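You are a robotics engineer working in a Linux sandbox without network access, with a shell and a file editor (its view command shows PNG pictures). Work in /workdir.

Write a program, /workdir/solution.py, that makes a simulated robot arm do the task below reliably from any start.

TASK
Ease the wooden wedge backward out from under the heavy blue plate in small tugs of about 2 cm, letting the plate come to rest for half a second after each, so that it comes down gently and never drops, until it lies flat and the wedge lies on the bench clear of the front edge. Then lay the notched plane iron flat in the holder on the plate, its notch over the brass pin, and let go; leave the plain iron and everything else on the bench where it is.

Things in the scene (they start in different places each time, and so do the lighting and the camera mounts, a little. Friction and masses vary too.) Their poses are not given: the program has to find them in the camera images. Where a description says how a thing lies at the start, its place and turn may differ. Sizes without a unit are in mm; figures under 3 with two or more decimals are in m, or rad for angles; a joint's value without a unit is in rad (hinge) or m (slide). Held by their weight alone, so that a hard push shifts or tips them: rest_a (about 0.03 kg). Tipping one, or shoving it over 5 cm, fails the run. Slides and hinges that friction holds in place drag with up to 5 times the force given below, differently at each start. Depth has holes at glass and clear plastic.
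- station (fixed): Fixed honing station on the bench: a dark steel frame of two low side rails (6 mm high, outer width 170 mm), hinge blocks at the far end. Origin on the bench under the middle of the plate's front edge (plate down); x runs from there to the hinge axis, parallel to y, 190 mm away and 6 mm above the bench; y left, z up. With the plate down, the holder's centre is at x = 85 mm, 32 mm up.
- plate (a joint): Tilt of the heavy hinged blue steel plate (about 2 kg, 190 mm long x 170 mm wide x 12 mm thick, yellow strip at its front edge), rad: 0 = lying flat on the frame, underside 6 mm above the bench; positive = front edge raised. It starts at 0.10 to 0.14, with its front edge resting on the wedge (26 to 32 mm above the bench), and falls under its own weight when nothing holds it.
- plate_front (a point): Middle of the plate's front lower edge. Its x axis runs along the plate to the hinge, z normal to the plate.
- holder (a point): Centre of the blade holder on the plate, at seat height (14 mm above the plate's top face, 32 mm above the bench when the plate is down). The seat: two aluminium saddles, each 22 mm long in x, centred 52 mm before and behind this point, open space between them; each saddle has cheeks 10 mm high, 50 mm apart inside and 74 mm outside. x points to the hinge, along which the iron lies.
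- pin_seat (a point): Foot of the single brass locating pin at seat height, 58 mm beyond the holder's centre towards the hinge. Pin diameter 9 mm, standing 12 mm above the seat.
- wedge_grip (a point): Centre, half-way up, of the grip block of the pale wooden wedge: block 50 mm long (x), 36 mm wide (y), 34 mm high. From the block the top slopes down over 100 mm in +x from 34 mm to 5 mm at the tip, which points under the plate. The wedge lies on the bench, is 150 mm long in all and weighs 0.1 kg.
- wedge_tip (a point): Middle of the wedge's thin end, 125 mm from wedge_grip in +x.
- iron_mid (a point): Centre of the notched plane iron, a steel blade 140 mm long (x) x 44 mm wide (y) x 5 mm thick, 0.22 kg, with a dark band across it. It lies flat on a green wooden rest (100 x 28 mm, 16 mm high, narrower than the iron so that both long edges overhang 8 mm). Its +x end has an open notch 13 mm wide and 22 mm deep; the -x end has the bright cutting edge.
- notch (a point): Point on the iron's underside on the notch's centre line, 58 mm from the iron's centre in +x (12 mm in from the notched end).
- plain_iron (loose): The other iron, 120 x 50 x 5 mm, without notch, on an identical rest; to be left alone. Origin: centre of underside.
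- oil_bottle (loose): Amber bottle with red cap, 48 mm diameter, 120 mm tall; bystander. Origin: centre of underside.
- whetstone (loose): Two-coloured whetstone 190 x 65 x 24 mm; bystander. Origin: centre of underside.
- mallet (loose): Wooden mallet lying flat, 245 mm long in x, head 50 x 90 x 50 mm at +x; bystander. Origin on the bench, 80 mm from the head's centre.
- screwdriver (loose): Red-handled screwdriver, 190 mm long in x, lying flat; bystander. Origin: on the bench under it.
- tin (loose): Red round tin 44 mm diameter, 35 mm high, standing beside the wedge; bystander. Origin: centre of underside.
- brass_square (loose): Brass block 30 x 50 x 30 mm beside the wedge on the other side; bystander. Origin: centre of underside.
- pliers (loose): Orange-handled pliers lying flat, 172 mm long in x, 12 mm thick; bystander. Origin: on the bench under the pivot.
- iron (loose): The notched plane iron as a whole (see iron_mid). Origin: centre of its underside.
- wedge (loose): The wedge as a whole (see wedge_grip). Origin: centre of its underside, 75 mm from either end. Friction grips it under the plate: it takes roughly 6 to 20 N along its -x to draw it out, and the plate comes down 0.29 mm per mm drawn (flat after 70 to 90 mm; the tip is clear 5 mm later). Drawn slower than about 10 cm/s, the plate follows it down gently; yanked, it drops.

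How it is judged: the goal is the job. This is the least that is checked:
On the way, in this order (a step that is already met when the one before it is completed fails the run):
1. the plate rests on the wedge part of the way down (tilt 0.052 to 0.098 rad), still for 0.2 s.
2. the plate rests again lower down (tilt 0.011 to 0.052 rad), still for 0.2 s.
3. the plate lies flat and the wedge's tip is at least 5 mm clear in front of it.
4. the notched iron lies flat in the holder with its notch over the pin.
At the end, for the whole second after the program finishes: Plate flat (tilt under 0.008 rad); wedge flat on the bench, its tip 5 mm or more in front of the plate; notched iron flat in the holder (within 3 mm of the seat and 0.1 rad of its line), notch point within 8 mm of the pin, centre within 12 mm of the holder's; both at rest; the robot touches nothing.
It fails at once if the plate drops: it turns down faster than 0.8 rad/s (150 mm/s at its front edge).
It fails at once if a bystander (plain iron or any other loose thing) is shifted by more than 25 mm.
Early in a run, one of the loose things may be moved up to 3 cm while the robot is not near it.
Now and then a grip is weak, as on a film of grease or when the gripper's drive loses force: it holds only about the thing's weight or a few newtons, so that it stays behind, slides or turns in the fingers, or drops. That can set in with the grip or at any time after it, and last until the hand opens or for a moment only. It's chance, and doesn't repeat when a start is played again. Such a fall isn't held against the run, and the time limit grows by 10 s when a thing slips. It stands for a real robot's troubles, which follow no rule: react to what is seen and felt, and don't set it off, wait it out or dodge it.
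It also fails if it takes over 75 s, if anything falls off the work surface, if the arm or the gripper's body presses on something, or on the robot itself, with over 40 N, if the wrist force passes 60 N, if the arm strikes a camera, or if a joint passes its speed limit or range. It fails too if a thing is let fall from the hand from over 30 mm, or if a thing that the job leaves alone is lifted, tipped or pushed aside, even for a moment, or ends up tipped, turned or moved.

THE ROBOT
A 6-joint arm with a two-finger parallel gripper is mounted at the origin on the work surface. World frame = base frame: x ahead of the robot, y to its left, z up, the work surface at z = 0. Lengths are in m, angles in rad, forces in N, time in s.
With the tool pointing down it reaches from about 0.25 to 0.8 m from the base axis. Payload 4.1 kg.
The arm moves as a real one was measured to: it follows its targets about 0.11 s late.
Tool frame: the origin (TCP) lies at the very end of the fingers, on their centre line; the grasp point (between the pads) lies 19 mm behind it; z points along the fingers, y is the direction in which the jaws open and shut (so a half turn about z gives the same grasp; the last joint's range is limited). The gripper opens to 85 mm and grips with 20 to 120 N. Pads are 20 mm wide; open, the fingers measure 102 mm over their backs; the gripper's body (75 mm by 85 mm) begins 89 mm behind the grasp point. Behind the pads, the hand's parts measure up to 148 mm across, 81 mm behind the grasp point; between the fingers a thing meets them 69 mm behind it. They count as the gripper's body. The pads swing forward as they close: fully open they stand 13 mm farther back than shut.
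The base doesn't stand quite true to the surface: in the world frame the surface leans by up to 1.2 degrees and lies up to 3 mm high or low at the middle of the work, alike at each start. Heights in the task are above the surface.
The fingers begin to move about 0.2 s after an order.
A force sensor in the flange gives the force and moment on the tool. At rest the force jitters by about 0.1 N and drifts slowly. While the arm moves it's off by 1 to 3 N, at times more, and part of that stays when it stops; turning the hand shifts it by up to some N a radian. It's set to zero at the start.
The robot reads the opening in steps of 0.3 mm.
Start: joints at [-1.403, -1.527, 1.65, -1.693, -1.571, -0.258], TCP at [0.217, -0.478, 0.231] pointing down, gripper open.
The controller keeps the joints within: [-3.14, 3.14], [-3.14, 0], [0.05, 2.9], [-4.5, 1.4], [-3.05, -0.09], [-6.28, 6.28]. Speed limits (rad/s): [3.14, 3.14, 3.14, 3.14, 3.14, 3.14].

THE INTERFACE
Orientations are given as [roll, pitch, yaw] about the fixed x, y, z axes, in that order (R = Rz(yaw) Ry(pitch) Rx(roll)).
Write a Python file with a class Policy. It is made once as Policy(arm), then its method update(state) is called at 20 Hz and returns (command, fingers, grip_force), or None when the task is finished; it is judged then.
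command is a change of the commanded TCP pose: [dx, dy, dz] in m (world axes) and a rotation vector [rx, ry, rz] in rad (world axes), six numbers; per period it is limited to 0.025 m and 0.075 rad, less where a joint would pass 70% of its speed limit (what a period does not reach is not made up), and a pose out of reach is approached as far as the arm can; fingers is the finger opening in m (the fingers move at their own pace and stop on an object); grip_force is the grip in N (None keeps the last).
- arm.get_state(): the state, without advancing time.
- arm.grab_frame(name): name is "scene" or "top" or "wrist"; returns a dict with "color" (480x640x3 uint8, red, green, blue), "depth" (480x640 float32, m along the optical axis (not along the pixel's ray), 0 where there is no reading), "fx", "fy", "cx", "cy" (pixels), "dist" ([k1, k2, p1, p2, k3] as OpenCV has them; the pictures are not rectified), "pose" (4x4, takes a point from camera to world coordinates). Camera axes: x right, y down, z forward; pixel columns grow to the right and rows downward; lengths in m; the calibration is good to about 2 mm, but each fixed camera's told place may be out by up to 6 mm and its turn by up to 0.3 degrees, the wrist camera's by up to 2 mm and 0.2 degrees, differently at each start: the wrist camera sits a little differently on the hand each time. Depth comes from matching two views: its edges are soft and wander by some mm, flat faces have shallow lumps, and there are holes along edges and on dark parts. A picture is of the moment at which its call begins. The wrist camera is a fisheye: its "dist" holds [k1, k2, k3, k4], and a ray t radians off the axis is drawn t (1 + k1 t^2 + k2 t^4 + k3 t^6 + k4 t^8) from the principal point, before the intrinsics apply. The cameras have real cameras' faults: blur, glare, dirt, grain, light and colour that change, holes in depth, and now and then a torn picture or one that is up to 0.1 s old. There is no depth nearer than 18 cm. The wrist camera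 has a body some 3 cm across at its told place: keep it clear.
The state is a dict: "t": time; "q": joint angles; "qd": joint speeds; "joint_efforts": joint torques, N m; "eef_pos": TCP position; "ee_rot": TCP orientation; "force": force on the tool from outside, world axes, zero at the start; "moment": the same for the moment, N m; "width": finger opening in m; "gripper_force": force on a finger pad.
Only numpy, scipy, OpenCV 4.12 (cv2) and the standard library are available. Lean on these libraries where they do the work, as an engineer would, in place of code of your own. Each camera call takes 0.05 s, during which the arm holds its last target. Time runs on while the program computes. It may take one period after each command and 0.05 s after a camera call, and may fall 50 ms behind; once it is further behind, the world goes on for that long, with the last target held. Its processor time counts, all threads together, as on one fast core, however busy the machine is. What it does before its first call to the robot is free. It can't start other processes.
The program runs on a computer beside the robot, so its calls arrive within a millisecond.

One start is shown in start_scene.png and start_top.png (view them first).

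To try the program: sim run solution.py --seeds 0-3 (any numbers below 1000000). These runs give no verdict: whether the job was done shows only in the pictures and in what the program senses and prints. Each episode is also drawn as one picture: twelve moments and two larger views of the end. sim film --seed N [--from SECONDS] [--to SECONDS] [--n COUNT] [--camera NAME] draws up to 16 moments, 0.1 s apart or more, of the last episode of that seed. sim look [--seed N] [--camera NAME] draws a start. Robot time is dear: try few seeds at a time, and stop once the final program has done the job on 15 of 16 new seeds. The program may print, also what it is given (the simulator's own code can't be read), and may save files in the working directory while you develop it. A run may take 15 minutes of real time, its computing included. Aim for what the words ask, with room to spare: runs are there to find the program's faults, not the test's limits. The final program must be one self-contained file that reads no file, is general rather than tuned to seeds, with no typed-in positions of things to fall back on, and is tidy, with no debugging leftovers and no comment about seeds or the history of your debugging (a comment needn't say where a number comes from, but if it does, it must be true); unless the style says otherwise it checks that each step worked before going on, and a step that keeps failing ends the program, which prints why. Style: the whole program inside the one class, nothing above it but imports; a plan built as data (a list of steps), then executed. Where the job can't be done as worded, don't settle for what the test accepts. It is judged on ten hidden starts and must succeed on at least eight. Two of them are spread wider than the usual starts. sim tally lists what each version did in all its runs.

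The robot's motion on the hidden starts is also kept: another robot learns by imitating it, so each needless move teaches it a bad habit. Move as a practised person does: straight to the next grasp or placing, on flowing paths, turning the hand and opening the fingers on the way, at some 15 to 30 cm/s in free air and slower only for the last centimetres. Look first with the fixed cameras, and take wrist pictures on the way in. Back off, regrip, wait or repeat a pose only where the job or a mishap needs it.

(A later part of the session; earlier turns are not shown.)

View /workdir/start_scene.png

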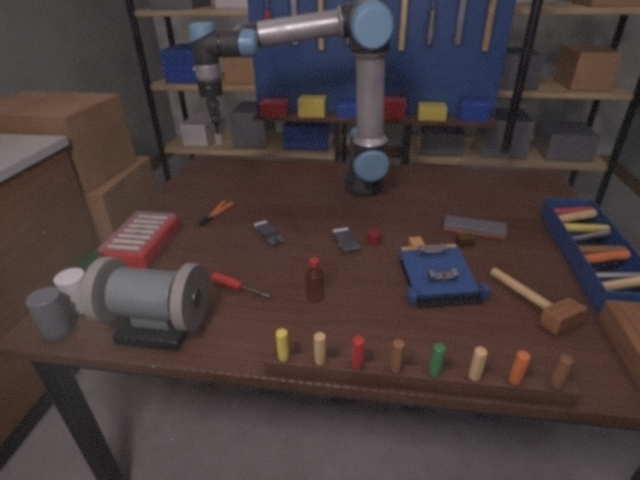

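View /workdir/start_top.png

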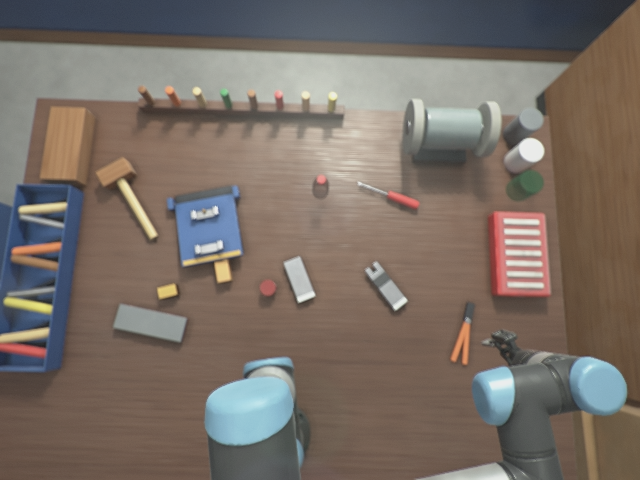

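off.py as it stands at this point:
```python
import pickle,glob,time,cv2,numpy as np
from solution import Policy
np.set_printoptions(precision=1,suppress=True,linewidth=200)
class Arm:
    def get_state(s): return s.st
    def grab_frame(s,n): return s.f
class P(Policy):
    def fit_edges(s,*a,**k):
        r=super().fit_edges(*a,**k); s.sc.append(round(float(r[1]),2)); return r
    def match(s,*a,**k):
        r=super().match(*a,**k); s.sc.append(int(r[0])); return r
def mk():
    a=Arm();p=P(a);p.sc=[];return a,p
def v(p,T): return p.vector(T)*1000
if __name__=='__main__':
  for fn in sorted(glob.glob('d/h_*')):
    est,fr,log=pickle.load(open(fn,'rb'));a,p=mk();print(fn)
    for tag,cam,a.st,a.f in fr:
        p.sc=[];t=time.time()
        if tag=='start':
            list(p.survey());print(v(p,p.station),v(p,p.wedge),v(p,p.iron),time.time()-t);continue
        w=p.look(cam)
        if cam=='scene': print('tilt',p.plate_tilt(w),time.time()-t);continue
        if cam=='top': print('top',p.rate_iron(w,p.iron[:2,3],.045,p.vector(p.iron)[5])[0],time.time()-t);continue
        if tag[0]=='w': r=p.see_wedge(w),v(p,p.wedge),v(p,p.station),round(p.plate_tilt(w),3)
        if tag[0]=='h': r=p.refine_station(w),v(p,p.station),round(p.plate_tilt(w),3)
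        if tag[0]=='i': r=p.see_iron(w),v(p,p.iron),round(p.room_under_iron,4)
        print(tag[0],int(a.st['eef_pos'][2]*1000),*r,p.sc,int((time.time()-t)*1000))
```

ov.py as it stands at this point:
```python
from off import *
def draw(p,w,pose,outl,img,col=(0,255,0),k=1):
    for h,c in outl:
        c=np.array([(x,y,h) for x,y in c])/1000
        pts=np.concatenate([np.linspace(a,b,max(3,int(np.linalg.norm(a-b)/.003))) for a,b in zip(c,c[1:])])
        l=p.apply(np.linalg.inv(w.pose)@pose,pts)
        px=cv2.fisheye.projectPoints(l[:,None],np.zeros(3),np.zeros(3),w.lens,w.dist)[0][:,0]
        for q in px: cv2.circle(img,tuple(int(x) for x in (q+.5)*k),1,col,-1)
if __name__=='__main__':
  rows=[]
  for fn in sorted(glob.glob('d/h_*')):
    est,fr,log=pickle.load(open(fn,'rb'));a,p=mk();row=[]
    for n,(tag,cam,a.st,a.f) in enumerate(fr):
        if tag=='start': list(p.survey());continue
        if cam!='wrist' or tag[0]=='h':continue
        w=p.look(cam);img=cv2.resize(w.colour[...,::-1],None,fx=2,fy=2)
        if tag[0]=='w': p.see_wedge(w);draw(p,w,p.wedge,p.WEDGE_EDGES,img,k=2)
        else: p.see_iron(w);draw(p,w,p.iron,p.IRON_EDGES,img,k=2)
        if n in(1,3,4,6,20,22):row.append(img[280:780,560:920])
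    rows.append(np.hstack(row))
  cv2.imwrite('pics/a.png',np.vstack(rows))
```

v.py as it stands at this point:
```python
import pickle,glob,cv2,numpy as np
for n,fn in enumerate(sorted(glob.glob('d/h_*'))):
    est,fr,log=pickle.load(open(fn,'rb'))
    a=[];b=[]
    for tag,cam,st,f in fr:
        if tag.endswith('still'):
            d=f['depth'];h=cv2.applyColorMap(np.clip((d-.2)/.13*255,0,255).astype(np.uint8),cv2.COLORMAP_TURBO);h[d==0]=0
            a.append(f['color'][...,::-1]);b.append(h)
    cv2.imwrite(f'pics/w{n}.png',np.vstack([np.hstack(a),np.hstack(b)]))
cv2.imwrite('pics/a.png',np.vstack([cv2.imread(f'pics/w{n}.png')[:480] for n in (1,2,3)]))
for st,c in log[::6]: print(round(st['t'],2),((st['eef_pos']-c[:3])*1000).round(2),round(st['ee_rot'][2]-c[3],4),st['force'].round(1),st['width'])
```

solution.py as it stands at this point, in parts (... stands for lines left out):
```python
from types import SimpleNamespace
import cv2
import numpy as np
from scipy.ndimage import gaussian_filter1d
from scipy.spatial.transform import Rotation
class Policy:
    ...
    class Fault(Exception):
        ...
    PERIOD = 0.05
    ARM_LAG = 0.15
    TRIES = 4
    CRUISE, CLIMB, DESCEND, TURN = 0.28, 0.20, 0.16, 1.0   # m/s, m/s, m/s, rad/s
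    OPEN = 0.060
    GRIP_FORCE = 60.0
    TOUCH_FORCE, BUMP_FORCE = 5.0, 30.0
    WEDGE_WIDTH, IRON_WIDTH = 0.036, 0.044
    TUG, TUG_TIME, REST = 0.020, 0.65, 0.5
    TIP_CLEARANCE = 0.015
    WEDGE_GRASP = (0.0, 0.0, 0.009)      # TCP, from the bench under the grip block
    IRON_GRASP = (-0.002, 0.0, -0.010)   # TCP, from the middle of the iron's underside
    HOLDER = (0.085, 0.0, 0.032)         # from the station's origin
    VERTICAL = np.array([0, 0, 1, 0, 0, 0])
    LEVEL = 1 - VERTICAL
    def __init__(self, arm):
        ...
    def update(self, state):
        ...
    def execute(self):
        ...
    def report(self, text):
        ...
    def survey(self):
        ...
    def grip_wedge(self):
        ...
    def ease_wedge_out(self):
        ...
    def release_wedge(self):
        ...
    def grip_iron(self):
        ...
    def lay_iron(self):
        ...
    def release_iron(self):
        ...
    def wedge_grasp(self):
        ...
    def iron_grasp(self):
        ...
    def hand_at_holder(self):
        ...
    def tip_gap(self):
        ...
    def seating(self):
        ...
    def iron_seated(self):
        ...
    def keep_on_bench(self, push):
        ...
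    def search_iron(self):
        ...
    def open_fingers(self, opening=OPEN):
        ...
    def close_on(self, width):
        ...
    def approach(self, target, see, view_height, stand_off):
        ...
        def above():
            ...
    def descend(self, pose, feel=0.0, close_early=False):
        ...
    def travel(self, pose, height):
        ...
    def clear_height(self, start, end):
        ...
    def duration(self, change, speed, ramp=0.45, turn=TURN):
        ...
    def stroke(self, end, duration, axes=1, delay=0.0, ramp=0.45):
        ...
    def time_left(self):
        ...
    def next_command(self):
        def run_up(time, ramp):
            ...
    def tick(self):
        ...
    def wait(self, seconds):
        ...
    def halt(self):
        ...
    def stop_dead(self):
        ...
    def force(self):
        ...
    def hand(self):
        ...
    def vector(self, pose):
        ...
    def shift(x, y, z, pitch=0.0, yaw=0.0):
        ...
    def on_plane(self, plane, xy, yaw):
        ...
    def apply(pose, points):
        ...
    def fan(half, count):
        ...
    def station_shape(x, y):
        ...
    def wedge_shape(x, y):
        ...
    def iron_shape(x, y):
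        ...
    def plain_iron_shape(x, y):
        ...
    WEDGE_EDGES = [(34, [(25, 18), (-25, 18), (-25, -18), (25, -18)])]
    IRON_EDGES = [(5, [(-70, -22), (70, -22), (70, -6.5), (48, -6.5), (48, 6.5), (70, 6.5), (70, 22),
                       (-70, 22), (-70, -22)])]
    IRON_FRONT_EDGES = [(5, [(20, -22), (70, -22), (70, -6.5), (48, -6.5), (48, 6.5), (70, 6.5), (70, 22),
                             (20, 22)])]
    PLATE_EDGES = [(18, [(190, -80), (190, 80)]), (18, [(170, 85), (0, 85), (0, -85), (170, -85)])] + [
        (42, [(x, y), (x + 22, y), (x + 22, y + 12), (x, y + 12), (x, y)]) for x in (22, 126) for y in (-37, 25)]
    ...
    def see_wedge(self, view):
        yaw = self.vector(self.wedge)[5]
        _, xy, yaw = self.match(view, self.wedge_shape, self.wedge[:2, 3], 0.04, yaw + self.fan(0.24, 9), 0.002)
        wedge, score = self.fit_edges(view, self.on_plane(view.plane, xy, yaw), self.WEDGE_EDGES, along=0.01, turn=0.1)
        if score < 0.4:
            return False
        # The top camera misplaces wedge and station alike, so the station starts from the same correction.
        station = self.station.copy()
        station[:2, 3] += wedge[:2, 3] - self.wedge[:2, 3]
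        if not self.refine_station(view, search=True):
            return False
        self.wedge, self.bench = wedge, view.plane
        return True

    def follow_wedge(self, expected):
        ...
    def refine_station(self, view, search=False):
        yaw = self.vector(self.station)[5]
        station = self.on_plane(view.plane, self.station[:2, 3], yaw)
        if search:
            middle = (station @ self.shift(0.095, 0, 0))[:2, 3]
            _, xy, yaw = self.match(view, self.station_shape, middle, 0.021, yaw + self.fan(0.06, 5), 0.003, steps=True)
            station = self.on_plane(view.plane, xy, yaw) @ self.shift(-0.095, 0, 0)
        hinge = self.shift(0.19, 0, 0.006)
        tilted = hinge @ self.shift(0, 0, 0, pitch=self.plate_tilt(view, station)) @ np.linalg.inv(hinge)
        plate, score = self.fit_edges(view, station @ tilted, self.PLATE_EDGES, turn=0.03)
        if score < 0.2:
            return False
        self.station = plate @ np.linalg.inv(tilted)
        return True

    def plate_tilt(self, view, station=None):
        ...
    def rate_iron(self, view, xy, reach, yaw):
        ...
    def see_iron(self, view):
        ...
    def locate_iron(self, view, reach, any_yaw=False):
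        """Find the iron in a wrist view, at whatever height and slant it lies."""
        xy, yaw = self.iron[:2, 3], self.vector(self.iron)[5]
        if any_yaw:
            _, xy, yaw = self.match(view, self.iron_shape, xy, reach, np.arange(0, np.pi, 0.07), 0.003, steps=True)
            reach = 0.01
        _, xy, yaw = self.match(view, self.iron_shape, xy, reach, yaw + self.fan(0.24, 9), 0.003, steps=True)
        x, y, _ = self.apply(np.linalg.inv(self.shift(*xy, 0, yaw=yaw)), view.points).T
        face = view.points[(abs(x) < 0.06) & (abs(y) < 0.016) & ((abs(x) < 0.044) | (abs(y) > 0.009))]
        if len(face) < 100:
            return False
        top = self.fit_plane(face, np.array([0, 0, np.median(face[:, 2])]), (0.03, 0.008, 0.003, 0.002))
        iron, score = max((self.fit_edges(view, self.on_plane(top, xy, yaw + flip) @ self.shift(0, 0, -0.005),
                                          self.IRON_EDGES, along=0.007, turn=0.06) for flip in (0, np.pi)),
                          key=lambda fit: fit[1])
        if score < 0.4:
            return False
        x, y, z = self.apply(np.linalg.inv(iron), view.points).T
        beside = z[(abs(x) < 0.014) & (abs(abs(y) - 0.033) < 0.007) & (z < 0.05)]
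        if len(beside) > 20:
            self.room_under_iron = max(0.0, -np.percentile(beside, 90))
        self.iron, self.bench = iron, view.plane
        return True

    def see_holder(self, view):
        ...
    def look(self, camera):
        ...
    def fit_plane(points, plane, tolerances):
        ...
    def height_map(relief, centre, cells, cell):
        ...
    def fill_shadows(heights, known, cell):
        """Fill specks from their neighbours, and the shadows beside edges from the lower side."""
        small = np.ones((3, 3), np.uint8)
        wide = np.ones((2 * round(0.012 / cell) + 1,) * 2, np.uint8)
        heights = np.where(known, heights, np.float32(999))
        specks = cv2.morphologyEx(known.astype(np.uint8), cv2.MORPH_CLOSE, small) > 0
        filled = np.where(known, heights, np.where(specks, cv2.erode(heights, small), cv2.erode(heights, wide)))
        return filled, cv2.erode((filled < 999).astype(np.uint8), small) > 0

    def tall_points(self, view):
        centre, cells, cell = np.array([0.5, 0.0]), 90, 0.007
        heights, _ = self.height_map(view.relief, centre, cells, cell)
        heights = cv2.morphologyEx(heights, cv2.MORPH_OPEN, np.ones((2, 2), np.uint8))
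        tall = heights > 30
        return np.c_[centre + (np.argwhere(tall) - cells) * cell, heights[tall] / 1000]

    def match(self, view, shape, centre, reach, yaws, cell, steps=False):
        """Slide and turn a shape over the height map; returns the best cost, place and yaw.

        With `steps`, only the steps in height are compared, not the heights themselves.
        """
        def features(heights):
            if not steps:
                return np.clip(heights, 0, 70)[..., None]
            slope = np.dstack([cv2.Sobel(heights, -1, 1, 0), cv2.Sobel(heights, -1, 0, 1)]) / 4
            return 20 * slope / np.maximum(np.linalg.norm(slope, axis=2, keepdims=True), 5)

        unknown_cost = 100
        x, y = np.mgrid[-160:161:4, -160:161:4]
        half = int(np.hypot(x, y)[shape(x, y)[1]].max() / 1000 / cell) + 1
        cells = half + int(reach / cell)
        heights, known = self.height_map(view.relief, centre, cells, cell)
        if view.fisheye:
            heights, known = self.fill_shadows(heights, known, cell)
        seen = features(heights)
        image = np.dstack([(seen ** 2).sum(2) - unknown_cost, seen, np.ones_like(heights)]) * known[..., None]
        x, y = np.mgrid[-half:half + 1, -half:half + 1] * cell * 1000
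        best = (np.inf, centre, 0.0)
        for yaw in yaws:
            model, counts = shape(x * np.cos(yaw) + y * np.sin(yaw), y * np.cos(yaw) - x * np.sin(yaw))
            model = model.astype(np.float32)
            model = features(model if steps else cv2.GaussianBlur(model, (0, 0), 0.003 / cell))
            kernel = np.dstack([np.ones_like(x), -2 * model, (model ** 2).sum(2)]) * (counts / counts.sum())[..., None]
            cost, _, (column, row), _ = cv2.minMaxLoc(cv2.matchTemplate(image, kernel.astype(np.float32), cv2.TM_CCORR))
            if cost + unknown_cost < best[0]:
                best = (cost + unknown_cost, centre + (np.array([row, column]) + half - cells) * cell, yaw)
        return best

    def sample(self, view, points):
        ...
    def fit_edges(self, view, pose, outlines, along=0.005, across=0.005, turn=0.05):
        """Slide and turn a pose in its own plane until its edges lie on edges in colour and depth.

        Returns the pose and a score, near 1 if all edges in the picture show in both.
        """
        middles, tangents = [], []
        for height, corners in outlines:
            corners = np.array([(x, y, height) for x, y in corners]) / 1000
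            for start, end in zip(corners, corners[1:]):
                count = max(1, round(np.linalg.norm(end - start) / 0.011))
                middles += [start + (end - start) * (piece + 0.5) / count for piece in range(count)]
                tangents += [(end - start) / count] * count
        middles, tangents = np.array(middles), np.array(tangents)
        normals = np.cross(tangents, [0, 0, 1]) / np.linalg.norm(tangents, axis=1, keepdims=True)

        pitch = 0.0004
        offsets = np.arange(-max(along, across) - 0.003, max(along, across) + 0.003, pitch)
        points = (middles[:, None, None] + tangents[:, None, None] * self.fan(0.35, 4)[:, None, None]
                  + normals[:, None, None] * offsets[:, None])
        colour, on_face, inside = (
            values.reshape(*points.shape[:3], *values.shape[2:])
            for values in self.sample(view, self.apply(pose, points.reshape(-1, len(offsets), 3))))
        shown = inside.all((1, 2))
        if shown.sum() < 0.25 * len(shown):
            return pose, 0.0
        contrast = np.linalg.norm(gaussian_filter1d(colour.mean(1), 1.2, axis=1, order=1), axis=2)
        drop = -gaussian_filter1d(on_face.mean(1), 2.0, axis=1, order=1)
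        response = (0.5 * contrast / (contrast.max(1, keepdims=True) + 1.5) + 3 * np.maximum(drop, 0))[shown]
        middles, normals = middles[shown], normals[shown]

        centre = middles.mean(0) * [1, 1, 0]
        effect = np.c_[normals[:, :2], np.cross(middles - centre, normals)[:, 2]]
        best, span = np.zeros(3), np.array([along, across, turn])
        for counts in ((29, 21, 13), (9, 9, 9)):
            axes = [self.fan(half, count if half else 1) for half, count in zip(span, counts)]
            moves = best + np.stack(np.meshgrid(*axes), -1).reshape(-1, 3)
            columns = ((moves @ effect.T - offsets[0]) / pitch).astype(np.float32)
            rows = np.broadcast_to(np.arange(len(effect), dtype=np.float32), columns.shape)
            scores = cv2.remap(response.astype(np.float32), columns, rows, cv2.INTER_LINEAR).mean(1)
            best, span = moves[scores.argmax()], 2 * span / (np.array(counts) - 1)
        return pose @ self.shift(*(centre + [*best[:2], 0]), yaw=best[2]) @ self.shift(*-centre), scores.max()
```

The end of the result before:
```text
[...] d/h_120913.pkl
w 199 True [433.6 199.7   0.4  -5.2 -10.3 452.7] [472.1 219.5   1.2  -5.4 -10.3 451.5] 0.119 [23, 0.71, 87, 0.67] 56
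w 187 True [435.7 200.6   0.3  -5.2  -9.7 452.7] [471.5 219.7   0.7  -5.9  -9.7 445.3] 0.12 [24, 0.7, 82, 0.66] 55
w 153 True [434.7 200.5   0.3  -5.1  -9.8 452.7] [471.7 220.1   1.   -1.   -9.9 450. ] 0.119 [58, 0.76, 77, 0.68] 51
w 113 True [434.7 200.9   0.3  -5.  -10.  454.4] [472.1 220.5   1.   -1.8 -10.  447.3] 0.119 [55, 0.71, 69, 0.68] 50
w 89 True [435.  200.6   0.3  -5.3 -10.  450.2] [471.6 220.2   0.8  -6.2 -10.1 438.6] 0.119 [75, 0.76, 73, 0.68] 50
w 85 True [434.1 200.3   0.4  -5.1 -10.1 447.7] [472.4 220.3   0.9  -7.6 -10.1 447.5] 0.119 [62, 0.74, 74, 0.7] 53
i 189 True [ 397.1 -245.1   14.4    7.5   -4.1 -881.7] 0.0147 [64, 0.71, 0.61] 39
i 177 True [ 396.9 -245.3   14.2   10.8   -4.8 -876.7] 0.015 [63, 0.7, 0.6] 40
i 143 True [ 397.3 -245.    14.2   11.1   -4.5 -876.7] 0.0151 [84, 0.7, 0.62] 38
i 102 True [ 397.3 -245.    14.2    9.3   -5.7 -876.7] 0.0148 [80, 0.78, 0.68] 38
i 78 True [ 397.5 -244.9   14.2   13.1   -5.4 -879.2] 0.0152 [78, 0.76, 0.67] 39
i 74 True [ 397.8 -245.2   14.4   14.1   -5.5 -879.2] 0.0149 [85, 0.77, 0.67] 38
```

```bash
cd /workdir; cat > ed.py <<'E'
class Ed:
    def __enter__(s): s.s=open('solution.py').read(); return s
    def __call__(s,a,b):
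        assert s.s.count(a)==1,(s.s.count(a),a)
        s.s=s.s.replace(a,b)
    def between(s,a,b,new):
        i=s.s.index(a);j=s.s.index(b,i);s.s=s.s[:i]+new+s.s[j:]
    def __exit__(s,*e):
        if e[0] is None:
            open('solution.py','w').write(s.s);open('dev.py','w').write(s.s+open('devtail.py').read())
E
python3 - <<'E'
from ed import Ed
with Ed() as r:
    r.between('        small = np.ones((3, 3)','    def tall_points','''        heights = np.where(known, heights, np.float32(999))
        filled, covered = heights, known
        for size in (3, 2 * round(0.012 / cell) + 1):
            patch = np.ones((size, size), np.uint8)
            gaps = (cv2.morphologyEx(known.astype(np.uint8), cv2.MORPH_CLOSE, patch) > 0) & ~covered
            filled, covered = np.where(gaps, cv2.erode(heights, patch), filled), covered | gaps
        return filled, covered

''')
    r.between('        def features(heights):','        unknown_cost = 100','''        def features(heights, known):
            if not steps:
                return np.clip(heights, 0, 70)[..., None]
            slope = np.dstack([cv2.Sobel(heights, -1, 1, 0), cv2.Sobel(heights, -1, 0, 1)]) / 4
            slope *= cv2.erode(known.astype(np.uint8), None)[..., None]
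            return cv2.GaussianBlur(20 * slope / np.maximum(np.linalg.norm(slope, axis=2, keepdims=True), 5), (0, 0), 1)

''')
    r('''        seen = features(heights)
''','''        seen = features(heights, known)
        known = known | steps
''')
    r("0.003 / cell))\n","0.003 / cell), np.ones_like(x))\n")
    r('''        self.station = plate @ np.linalg.inv(tilted)
''','''        station = self.vector(plate @ np.linalg.inv(tilted))
        self.station = self.on_plane(view.plane, station[:2], station[5])
''')
E
OMP_NUM_THREADS=1 OPENBLAS_NUM_THREADS=1 python3 off.py | grep -E '^[wid]' | cut -c1-170
```

```text
d/h_118170.pkl
w 199 True [507.   41.8   2.4   1.4 -10.9 100.8] [539.7  38.5   2.7   1.3 -10.9 110.1] 0.134 [61, 0.5, 27, 0.54] 63
w 187 True [507.1  41.3   2.3   1.3 -10.8 103.3] [539.9  38.6   2.6   1.2 -10.8 110.1] 0.134 [27, 0.49, 28, 0.55] 59
w 153 True [507.2  41.7   2.    1.4 -10.5 103.3] [540.5  38.3   2.4   1.3 -10.5 113.8] 0.135 [26, 0.56, 27, 0.56] 66
w 113 True [509.9  41.7   2.    1.4 -10.6  97.5] [541.   38.5   2.3   1.1 -10.6 118.5] 0.134 [39, 0.52, 29, 0.6] 67
w 89 True [507.4  41.8   1.9   1.3 -10.6  94.2] [541.6  38.8   2.3   1.2 -10.6 112.1] 0.133 [42, 0.52, 30, 0.62] 66
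w 85 True [507.8  41.5   1.9   1.4 -10.5  90.8] [541.3  38.3   2.3   1.1 -10.6 120.7] 0.134 [43, 0.58, 29, 0.61] 68
i 199 True [ 401.6 -158.1   16.1   11.    -8.6  -68.9] 0.0148 [24, 0.53, 0.47] 49
i 187 True [ 401.1 -157.3   15.8   15.   -12.2  -83.8] 0.0141 [22, 0.49, 0.42] 51
i 153 True [ 403.2 -158.5   15.7   15.2   -9.9  -63.9] 0.0144 [24, 0.52, 0.46] 53
i 113 True [ 403.2 -158.7   15.6   -0.3   -9.5  -73.9] 0.0149 [25, 0.54, 0.49] 52
i 89 True [ 403.3 -158.3   15.5    1.7  -10.1  -73.9] 0.0149 [22, 0.62, 0.55] 53
i 85 True [ 402.6 -158.2   15.6    6.9  -10.4  -73.9] 0.0148 [23, 0.62, 0.54] 53
d/h_120253.pkl
w 199 True [485.8  40.2  -0.4  -7.2  -7.9 678.2] [532.8  50.9   0.1  -7.1  -7.9 669.1] 0.119 [23, 0.7, 23, 0.72] 76
w 187 True [485.4  40.3  -0.5  -7.1  -7.7 678.2] [532.6  51.2  -0.   -7.1  -7.8 669.1] 0.119 [18, 0.79, 25, 0.73] 68
w 153 True [485.3  40.2  -0.5  -6.9  -8.  674. ] [532.8  51.1  -0.   -6.9  -8.  671.6] 0.119 [33, 0.76, 29, 0.75] 68
w 113 True [486.   39.6  -0.4  -6.5  -8.4 610.7] [533.1  51.3   0.1  -7.   -8.  671.6] 0.119 [62, 0.6, 33, 0.77] 68
w 89 True [486.2  39.5  -0.4  -7.1  -8.  667.4] [533.1  51.3   0.1  -7.1  -8.  671.6] 0.119 [56, 0.71, 37, 0.79] 68
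w 85 True [487.5  40.7  -0.2  -6.6  -8.5 604.1] [533.5  51.1   0.3  -7.2  -8.1 674.3] 0.119 [60, 0.55, 34, 0.77] 68
i 189 True [ 394.1 -365.7   12.7    5.1   -9.4  127.5] 0.015 [26, 0.66, 0.59] 50
i 177 True [ 394.2 -365.7   12.8   -4.2   -8.2  127.5] 0.0149 [24, 0.65, 0.55] 50
i 143 True [ 394.2 -365.5   12.7   -5.3  -10.   130. ] 0.015 [29, 0.65, 0.56] 50
i 103 True [ 394.4 -365.2   13.    -2.2   -5.2  127.5] 0.0151 [33, 0.68, 0.59] 51
i 79 True [ 394.9 -364.9   13.2   -3.3   -3.4  127.5] 0.0154 [32, 0.64, 0.56] 52
i 75 True [ 395.1 -365.    13.2  -11.9   -3.1  130. ] 0.0152 [31, 0.65, 0.55] 51
d/h_120809.pkl
w 199 True [441.7  10.3  -2.2  -3.3 -11.3 154.7] [475.4  35.6  -1.9  -3.3 -11.3 155.2] 0.13 [21, 0.67, 23, 0.7] 76
w 187 True [441.5  10.5  -2.3  -3.2 -10.7 158.8] [475.4  35.9  -2.   -3.1 -10.7 152.7] 0.13 [19, 0.66, 24, 0.68] 69
w 153 True [443.8  11.   -2.2  -3.1 -10.7 154.7] [475.5  36.2  -1.9  -3.1 -10.7 154. ] 0.129 [37, 0.67, 26, 0.72] 70
w 113 True [443.8  10.4  -2.1  -3.1 -10.9 151.4] [476.3  36.4  -1.7  -3.1 -10.8 155. ] 0.129 [53, 0.71, 29, 0.61] 68
w 89 True [442.7  10.4  -2.   -3.1 -10.8 148. ] [475.7  36.7  -1.7  -3.1 -10.8 152.2] 0.13 [46, 0.65, 34, 0.78] 69
w 85 True [442.7  11.7  -1.9  -3.3 -10.9 151.4] [475.8  36.4  -1.5  -3.4 -10.8 155.7] 0.129 [50, 0.68, 33, 0.77] 69
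i 189 True [ 388.  -448.1   11.5   -0.6   -9.9 -152.5] 0.0145 [25, 0.66, 0.57] 50
i 177 True [ 387.8 -447.8   11.3   -5.2  -13.2 -152.5] 0.014 [29, 0.63, 0.54] 42
i 143 True [ 387.8 -447.8   11.5   -5.2   -8.4 -152.5] 0.0132 [31, 0.65, 0.57] 44
i 102 True [ 389.7 -446.4   11.7    2.8   -9.5 -152.5] 0.015 [34, 0.51, 0.45] 40
i 78 True [ 388.8 -447.2   12.2    5.3    1.6 -152.5] 0.0157 [31, 0.66, 0.58] 42
i 74 True [ 388.8 -447.5   11.9    0.9   -8.  -152.5] 0.0153 [33, 0.62, 0.52] 42
d/h_120913.pkl
w 199 True [433.6 199.7   0.4  -5.2 -10.3 452.7] [472.  219.7   0.9  -5.2 -10.3 448.8] 0.119 [23, 0.71, 26, 0.67] 57
w 187 True [435.7 200.6   0.3  -5.2  -9.7 452.7] [471.7 219.6   0.7  -5.2  -9.7 448.8] 0.12 [24, 0.7, 26, 0.67] 55
w 153 True [434.7 200.5   0.3  -5.1  -9.8 452.7] [472.1 219.7   0.7  -5.   -9.8 448.8] 0.119 [58, 0.76, 28, 0.65] 64
w 113 True [434.7 200.9   0.3  -5.  -10.  454.4] [471.9 220.5   0.7  -4.9 -10.  444.8] 0.119 [55, 0.71, 30, 0.68] 56
w 89 True [435.  200.6   0.3  -5.3 -10.  450.2] [472.1 220.7   0.8  -5.2 -10.1 445.9] 0.119 [75, 0.76, 31, 0.7] 59
w 85 True [434.1 200.3   0.4  -5.1 -10.1 447.7] [472.1 220.6   0.9  -5.  -10.1 446.9] 0.119 [62, 0.74, 32, 0.7] 66
i 189 True [ 397.1 -245.1   14.4    7.5   -4.1 -881.7] 0.0147 [18, 0.71, 0.61] 39
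i 177 True [ 397.  -245.2   14.2    7.8   -3.9 -876.7] 0.0149 [19, 0.67, 0.58] 40
i 143 True [ 397.  -245.1   14.2   15.4   -4.1 -876.7] 0.0151 [20, 0.71, 0.61] 41
i 102 True [ 397.4 -245.2   14.2    7.6   -4.8 -876.7] 0.0148 [25, 0.76, 0.68] 44
i 78 True [ 397.6 -245.    14.2   13.8   -5.5 -881.7] 0.0152 [27, 0.76, 0.67] 44
i 74 True [ 398.  -245.2   14.4   12.8   -5.5 -881.7] 0.0149 [30, 0.74, 0.65] 44
```

```bash
cd /workdir; python3 - <<'E'
from ed import Ed
with Ed() as r:
    r("0.04, yaw + self.fan(0.24, 9), 0.002)","0.04, [yaw], 0.002)")
    r("along=0.01, turn=0.1)","along=0.008, turn=0.25)")
    r.between("        best, span = np.zeros(3)","            columns = ",'''        best, span = np.zeros(3), np.array([along, across, turn])
        step = 0.0007 / np.array([1, 1, max(0.01, abs(effect[:, 2]).max())])
        for _ in range(2):
            axes = [self.fan(half, 2 * int(np.ceil(half / size)) + 1) for half, size in zip(span, step)]
            moves = best + np.stack(np.meshgrid(*axes), -1).reshape(-1, 3)
''')
    r("            best, span = moves[scores.argmax()], 2 * span / (np.array(counts) - 1)","            best, span, step = moves[scores.argmax()], np.minimum(span, step), step / 5")
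    r('''(0.03, 0.008, 0.003, 0.002))
''','''(0.03, 0.008, 0.003, 0.002))
        if np.linalg.norm((top - view.plane)[:2]) < 0.035:
            top = view.plane + [0, 0, (top - view.plane) @ [*xy, 1]]
''')
E
OMP_NUM_THREADS=1 OPENBLAS_NUM_THREADS=1 python3 off.py | grep -E '^[wd]' | cut -c1-170;  sim run dev.py --seeds 0-1
```

```text
d/h_118170.pkl
w 199 True [506.9  41.6   2.4   1.4 -10.9 100.4] [539.7  38.5   2.7   1.2 -10.9 110.9] 0.134 [63, 0.53, 27, 0.54] 46
w 187 True [509.8  41.8   2.3   1.3 -10.8 105.9] [539.9  38.6   2.6   1.2 -10.8 110.9] 0.134 [26, 0.5, 28, 0.54] 49
w 153 True [507.1  42.    2.    1.3 -10.5 116.7] [540.6  38.3   2.4   1.3 -10.5 113.8] 0.135 [26, 0.6, 26, 0.56] 48
w 113 True [507.2  41.7   1.9   1.2 -10.6 111.3] [540.9  38.4   2.3   1.1 -10.6 119.1] 0.134 [54, 0.51, 29, 0.61] 49
w 89 True [507.6  41.8   1.9   1.3 -10.6 100.4] [541.5  38.8   2.3   1.1 -10.6 112.8] 0.133 [53, 0.5, 30, 0.63] 49
w 85 True [507.9  41.9   1.9   1.2 -10.5 105.9] [541.3  38.3   2.3   1.1 -10.6 120.3] 0.134 [50, 0.56, 28, 0.62] 48
d/h_120253.pkl
w 199 True [485.7  40.3  -0.4  -7.2  -7.9 679.5] [532.9  50.9   0.1  -7.1  -7.9 670.1] 0.119 [23, 0.7, 23, 0.72] 54
w 187 True [485.4  40.2  -0.5  -7.1  -7.7 674. ] [532.7  51.1  -0.   -7.1  -7.8 670.1] 0.119 [18, 0.77, 24, 0.73] 37
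w 153 True [485.3  40.1  -0.5  -6.9  -8.1 668.6] [532.7  51.1  -0.   -6.9  -8.  670.1] 0.119 [31, 0.74, 29, 0.75] 36
w 113 True [483.   38.4  -0.5  -7.   -8.  668.6] [533.3  51.2   0.1  -7.   -8.  673.6] 0.119 [79, 0.57, 33, 0.74] 36
w 89 True [484.2  39.3  -0.4  -7.1  -8.  668.6] [533.3  51.2   0.1  -7.2  -8.  673.6] 0.119 [65, 0.6, 37, 0.79] 36
w 85 True [472.7  29.9  -0.4  -7.3  -8.  688.2] [533.3  51.2   0.3  -7.2  -8.1 673.6] 0.119 [78, 0.59, 33, 0.79] 36
d/h_120809.pkl
w 199 True [441.7  10.2  -2.2  -3.2 -11.4 150.5] [475.4  35.7  -1.9  -3.3 -11.3 154.4] 0.13 [21, 0.69, 23, 0.7] 43
w 187 True [441.5  10.5  -2.3  -3.1 -10.7 155.9] [475.4  36.   -2.   -3.1 -10.7 154.4] 0.13 [19, 0.65, 24, 0.68] 38
w 153 True [443.7  11.   -2.2  -3.1 -10.6 155.9] [475.6  36.   -1.9  -3.1 -10.7 154.4] 0.129 [36, 0.68, 25, 0.7] 38
w 113 True [444.   11.8  -2.1  -3.1 -10.8 155.9] [476.3  36.5  -1.7  -3.1 -10.8 154.2] 0.129 [60, 0.8, 29, 0.61] 38
w 89 True [442.   11.   -2.   -3.2 -10.8 155.9] [475.7  36.7  -1.7  -3.1 -10.8 152.3] 0.129 [60, 0.69, 34, 0.77] 37
w 85 True [443.4  11.4  -1.9  -3.4 -10.8 155.9] [475.9  36.4  -1.5  -3.4 -10.8 155.4] 0.129 [56, 0.69, 33, 0.77] 38
d/h_120913.pkl
w 199 True [433.7 199.7   0.4  -5.3 -10.2 458.1] [471.9 219.7   0.9  -5.2 -10.3 448.1] 0.119 [23, 0.7, 26, 0.67] 44
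w 187 True [433.6 199.6   0.3  -5.2  -9.7 449.4] [471.7 219.6   0.7  -5.2  -9.7 448.1] 0.12 [23, 0.68, 26, 0.67] 40
w 153 True [434.7 200.4   0.3  -5.1  -9.8 449.4] [471.8 220.2   0.7  -5.   -9.8 447.9] 0.119 [59, 0.78, 28, 0.68] 46
w 113 True [435.3 200.7   0.3  -5.  -10.  449.4] [472.  220.4   0.7  -5.  -10.  447.7] 0.119 [58, 0.76, 31, 0.69] 44
w 89 True [435.1 200.6   0.3  -5.2 -10.  449.4] [472.2 220.7   0.8  -5.2 -10.  447.5] 0.119 [75, 0.77, 31, 0.7] 39
w 85 True [434.2 200.2   0.4  -5.  -10.1 444. ] [471.9 220.6   0.9  -5.  -10.1 443.9] 0.119 [66, 0.75, 32, 0.7] 39
seed 0: ran (31.01 s, 0.81 s of it while the program computed)
  peaks (forces smoothed over 0.04 s; joint_speed as a share of its limit): {'wrist_N': 16.48, 'joint_speed': 0.21}
  printed:
     15.7 s  could not grip the iron: the hand met something
     20.4 s  could not grip the iron: the hand met something
     24.9 s  could not grip the iron: the hand met something
     29.6 s  could not grip the iron: the hand met something
     29.7 s  giving up: 'grip the iron' failed 4 times
    d/r_8170.pkl
seed 1: ran (21.41 s, 0.41 s of it while the program computed)
  peaks (forces smoothed over 0.04 s; joint_speed as a share of its limit): {'wrist_N': 16.31, 'joint_speed': 0.22}
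  printed:
     20.0 s  iron seated: notch -0.5 mm along and -0.1 mm across from the pin, 0.3 mm high, 0.010 rad off
     20.0 s  done
    d/r_253.pkl
seed 0 drawn, picture: /workdir/pics/film_12_0.png
seed 1 drawn, picture: /workdir/pics/film_12_1.png
2 run
```

View /workdir/pics/film_12_1.png

```bash
cd /workdir; cat > pl.py <<'E'
import sys
from ov import *
import matplotlib;matplotlib.use('Agg');import matplotlib.pyplot as plt
F,L=pickle.load(open(f'd/r_{sys.argv[1]}.pkl','rb'))
t=np.array([l[0]['t'] for l in L]);P_=np.array([l[0]['eef_pos'] for l in L]);C=np.array([l[1] for l in L]);f=np.array([l[0]['force'] for l in L])
fig,ax=plt.subplots(5,1,figsize=(18,12),sharex=True)
ax[0].plot(t,np.linalg.norm(np.gradient(P_,t,axis=0),axis=1));ax[0].plot(t,np.gradient(P_[:,2],t))
ax[1].plot(t,P_[:,2]*1000,t,C[:,2]*1000);ax[1].set_ylim(0,130)
ax[2].plot(t,f);ax[3].plot(t,[l[0]['width']*1000 for l in L],t,[l[0]['gripper_force'] for l in L],t,[l[2]*1000 for l in L])
ax[4].plot(t,[l[0]['moment'] for l in L])
for a in ax:a.grid()
for fr in F:ax[0].axvline(fr['st']['t'],c='k',lw=.3)
plt.tight_layout();plt.savefig('pics/b.png',dpi=90)
E
cat > fr.py <<'E'
import sys
from ov import *
F,L=pickle.load(open(f'd/r_{sys.argv[1]}.pkl','rb'));a,p=mk();ims=[]
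sel=[int(x) for x in sys.argv[2:]]
for n,fr in enumerate(F):
    a.st=fr['st'];a.f=fr['f']
    print(n,fr['cam'],round(a.st['t'],2),a.st['eef_pos']*1000,[(round(s,2),v(p,T)[[0,1,2,5]]) for T,s,o in fr['fits']])
    if fr['cam']!='wrist' or (sel and n not in sel):continue
    w=p.look('wrist');img=w.colour[...,::-1].copy()
    for T,s,o in fr['fits']: draw(p,w,T,o,img)
    d=w.depth;h=cv2.applyColorMap(np.clip((d-.17)/.13*255,0,255).astype(np.uint8),cv2.COLORMAP_TURBO);h[d==0]=0
    cv2.putText(img,str(n),(170,30),0,1,(255,255,0),2)
    ims.append(np.vstack([img[:440,160:560],h[:440,160:560]]))
while len(ims)%5:ims.append(ims[0]*0)
cv2.imwrite('pics/a.png',np.vstack([np.hstack(ims[i:i+5]) for i in range(0,len(ims),5)]))
E
python3 pl.py 253; python3 fr.py 253 2 3 4 6 7 11 12 13 14 15; python3 - <<'E'
import pickle,numpy as np
np.set_printoptions(precision=1,suppress=True)
F,L=pickle.load(open('/workdir/d/r_8170.pkl','rb'))
for st,c,o in L:
    if 14.6<st['t']<16.2:print(round(st['t'],2),st['eef_pos']*1000,c[:3]*1000,st['force'],round(st['width']*1000,1),round(st['gripper_force']))
E
```

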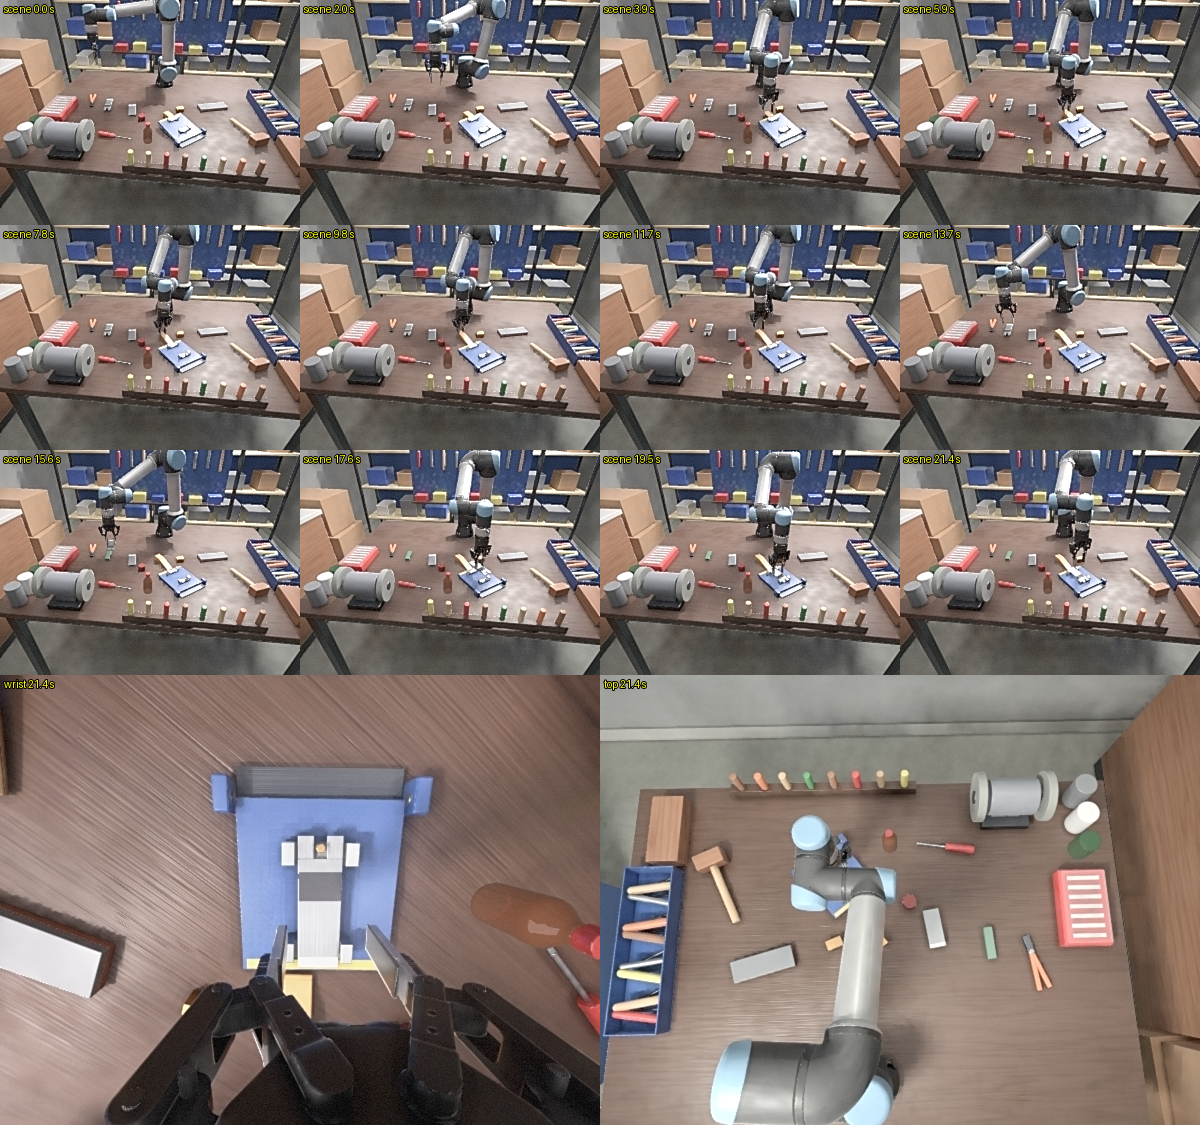

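```text
0 top 0.05 [ 216.8 -478.1  231.2] []
1 wrist 3.01 [483.4  48.2 117.9] [(0.76, array([485.7,  40.6,  -0.5, 679.5])), (0.74, array([533.3,  51.8,  22.7, 674. ]))]
2 wrist 3.21 [485.2  50.7 103.2] [(0.72, array([485.6,  40.4,  -0.5, 674. ])), (0.75, array([533.4,  51.5,  22.7, 672.4]))]
3 wrist 5.31 [471.   28.5   8.9] [(0.82, array([471.1,  29.3,  -0.6, 674.3]))]
4 wrist 6.61 [455.7  16.3   8.7] [(0.74, array([455.7,  17.1,  -0.8, 674.2]))]
5 wrist 7.91 [440.4   4.2   8.4] [(0.75, array([440.6,   5.1,  -1.1, 674.2]))]
6 wrist 9.21 [425.   -8.    8.2] [(0.75, array([425.1,  -7.2,  -1.3, 674.1]))]
7 wrist 10.51 [409.9 -20.    7.9] [(0.73, array([410.2, -19.2,  -1.6, 674.1]))]
8 scene 11.01 [409.9 -20.1   7.9] []
9 top 11.11 [409.9 -20.1   7.9] []
10 wrist 13.31 [ 389.9 -358.    87.6] [(0.66, array([ 395.5, -365.7,   12.6,  140. ])), (0.55, array([  395.1,  -365.8,    12.6, -3003.6]))]
11 wrist 13.51 [ 390.1 -360.8   72.3] [(0.75, array([ 394.6, -365.2,   12.5,  130. ])), (0.64, array([  394.5,  -365.1,    12.5, -3013.6]))]
12 wrist 17.46 [596.9 100.8  81. ] [(0.47, array([597.6, 104.9,  90.5, 661.1])), (0.52, array([532.3,  50.1,   1. , 671.6]))]
13 wrist 17.66 [597.9 102.5  70.6] [(0.44, array([598.5, 106.5,  80.1, 664.1])), (0.55, array([532.3,  50.1,   1. , 671.6]))]
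14 wrist 20.01 [598.1  99.1 102.3] [(0.65, array([532.2,  50.1,   1. , 671.6])), (0.79, array([598.5, 102.2,  33.7, 681.6])), (0.69, array([  598.3,   102.2,    33.7, -2460. ]))]
14.69 [ 404.3 -157.3   79.3] [ 400.4 -158.    58. ] [-6.5 -1.7 -0. ] 59.9 0
14.74 [ 403.5 -157.7   73.8] [ 400.  -158.1   51. ] [-6.1 -2.5  0.9] 59.9 0
14.79 [ 402.2 -158.    66.7] [ 399.8 -158.1   45.2] [-6.4 -2.5  0.4] 59.9 0
14.84 [ 401.1 -158.    59.1] [ 399.8 -158.1   40.2] [-7.3 -1.7 -0.8] 59.9 0
14.89 [ 400.4 -158.1   52.3] [ 399.8 -158.1   35.8] [-6.7 -2.3 -0.4] 59.9 0
14.94 [ 400.  -158.    46.3] [ 399.8 -158.1   31.5] [-6.9 -2.2 -0.4] 59.9 0
14.99 [ 399.8 -158.1   41.1] [ 399.8 -158.1   27.2] [-7.  -2.   0.3] 59.9 0
15.04 [ 399.8 -158.1   36.5] [ 399.8 -158.1   22.7] [-7.4 -2.4  0.1] 59.9 0
15.09 [ 399.8 -158.1   32. ] [ 399.8 -158.1   18.1] [-7.2 -1.4  0.8] 59.9 0
15.14 [ 399.8 -158.1   27.6] [ 399.8 -158.1   13.8] [-7.5 -2.  -0.1] 59.9 0
15.19 [ 399.8 -158.1   23.1] [ 399.8 -158.1   10.2] [-5.7 -1.6  1. ] 59.9 0
15.24 [ 399.8 -158.1   18.7] [ 399.8 -158.1    7.6] [-6.  -1.7 -0.4] 59.9 0
15.29 [ 399.8 -158.1   14.5] [ 399.8 -158.1    6.1] [-6.  -1.9 -0.5] 59.9 0
15.34 [ 399.7 -158.    11.1] [ 399.8 -158.1    5.5] [-6.9 -2.1 -1.2] 59.9 0
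15.39 [ 399.7 -158.     8.5] [ 399.8 -158.1    5.4] [-6.6 -2.4 -0.5] 59.9 0
15.44 [ 399.7 -158.     6.9] [ 399.8 -158.1    5.4] [-6.8 -2.2 -0.5] 59.9 0
15.49 [ 399.7 -158.     6. ] [ 399.8 -158.1    5.4] [-7.2 -2.2 -0.1] 59.9 0
15.54 [ 399.7 -158.     5.6] [ 399.8 -158.1    5.4] [-7.  -2.5 -0.1] 59.9 0
15.59 [ 399.7 -158.     5.5] [ 399.8 -158.1    5.4] [-6.8 -2.6  0. ] 59.9 0
15.64 [ 399.7 -158.     5.4] [ 399.8 -158.1    5.4] [-6.3 -2.5 -0.3] 54.0 0
15.69 [ 399.8 -158.1    5.4] [ 399.8 -158.1    5.4] [-6.5 -2.4 -0.3] 46.5 0
15.74 [ 400.1 -158.4    5.8] [ 400.1 -158.4    5.8] [-11.6   0.5  31.6] 39.8 56
15.79 [ 400.3 -158.6    6.1] [ 400.1 -158.4    5.8] [-7.4 -1.9 11.2] 39.8 60
15.84 [ 400.3 -158.6    6.1] [ 400.1 -158.4    5.8] [-7.8 -1.6  7.7] 39.6 59
15.89 [ 400.4 -158.6    6.2] [ 400.1 -158.4    5.8] [-7.8 -1.5  6.8] 39.6 60
15.94 [ 400.4 -158.6    6.2] [ 400.1 -158.4    5.8] [-7.8 -1.1  6.5] 39.6 60
15.99 [ 400.4 -158.6    6.2] [ 400.1 -158.4    5.8] [-7.9 -1.4  6.5] 39.6 60
16.04 [ 400.4 -158.6    6.2] [ 400.1 -158.4    5.8] [-7.8 -1.5  6.4] 39.6 60
16.09 [ 400.4 -158.6    6.2] [ 400.1 -158.4    5.8] [-7.8 -1.3  6.6] 39.6 60
16.14 [ 400.1 -158.4    5.9] [ 400.1 -158.4    5.8] [-7.  -1.8 -0.4] 45.7 0
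16.19 [ 400.1 -158.4    5.9] [ 400.1 -158.4    6. ] [-6.6 -1.9 -0.2] 53.2 0
Traceback (most recent call last):
  File "/workdir/pl.py", line 3, in <module>
    import matplotlib;matplotlib.use('Agg');import matplotlib.pyplot as plt
    ^^^^^^^^^^^^^^^^^
ModuleNotFoundError: No module named 'matplotlib'
```

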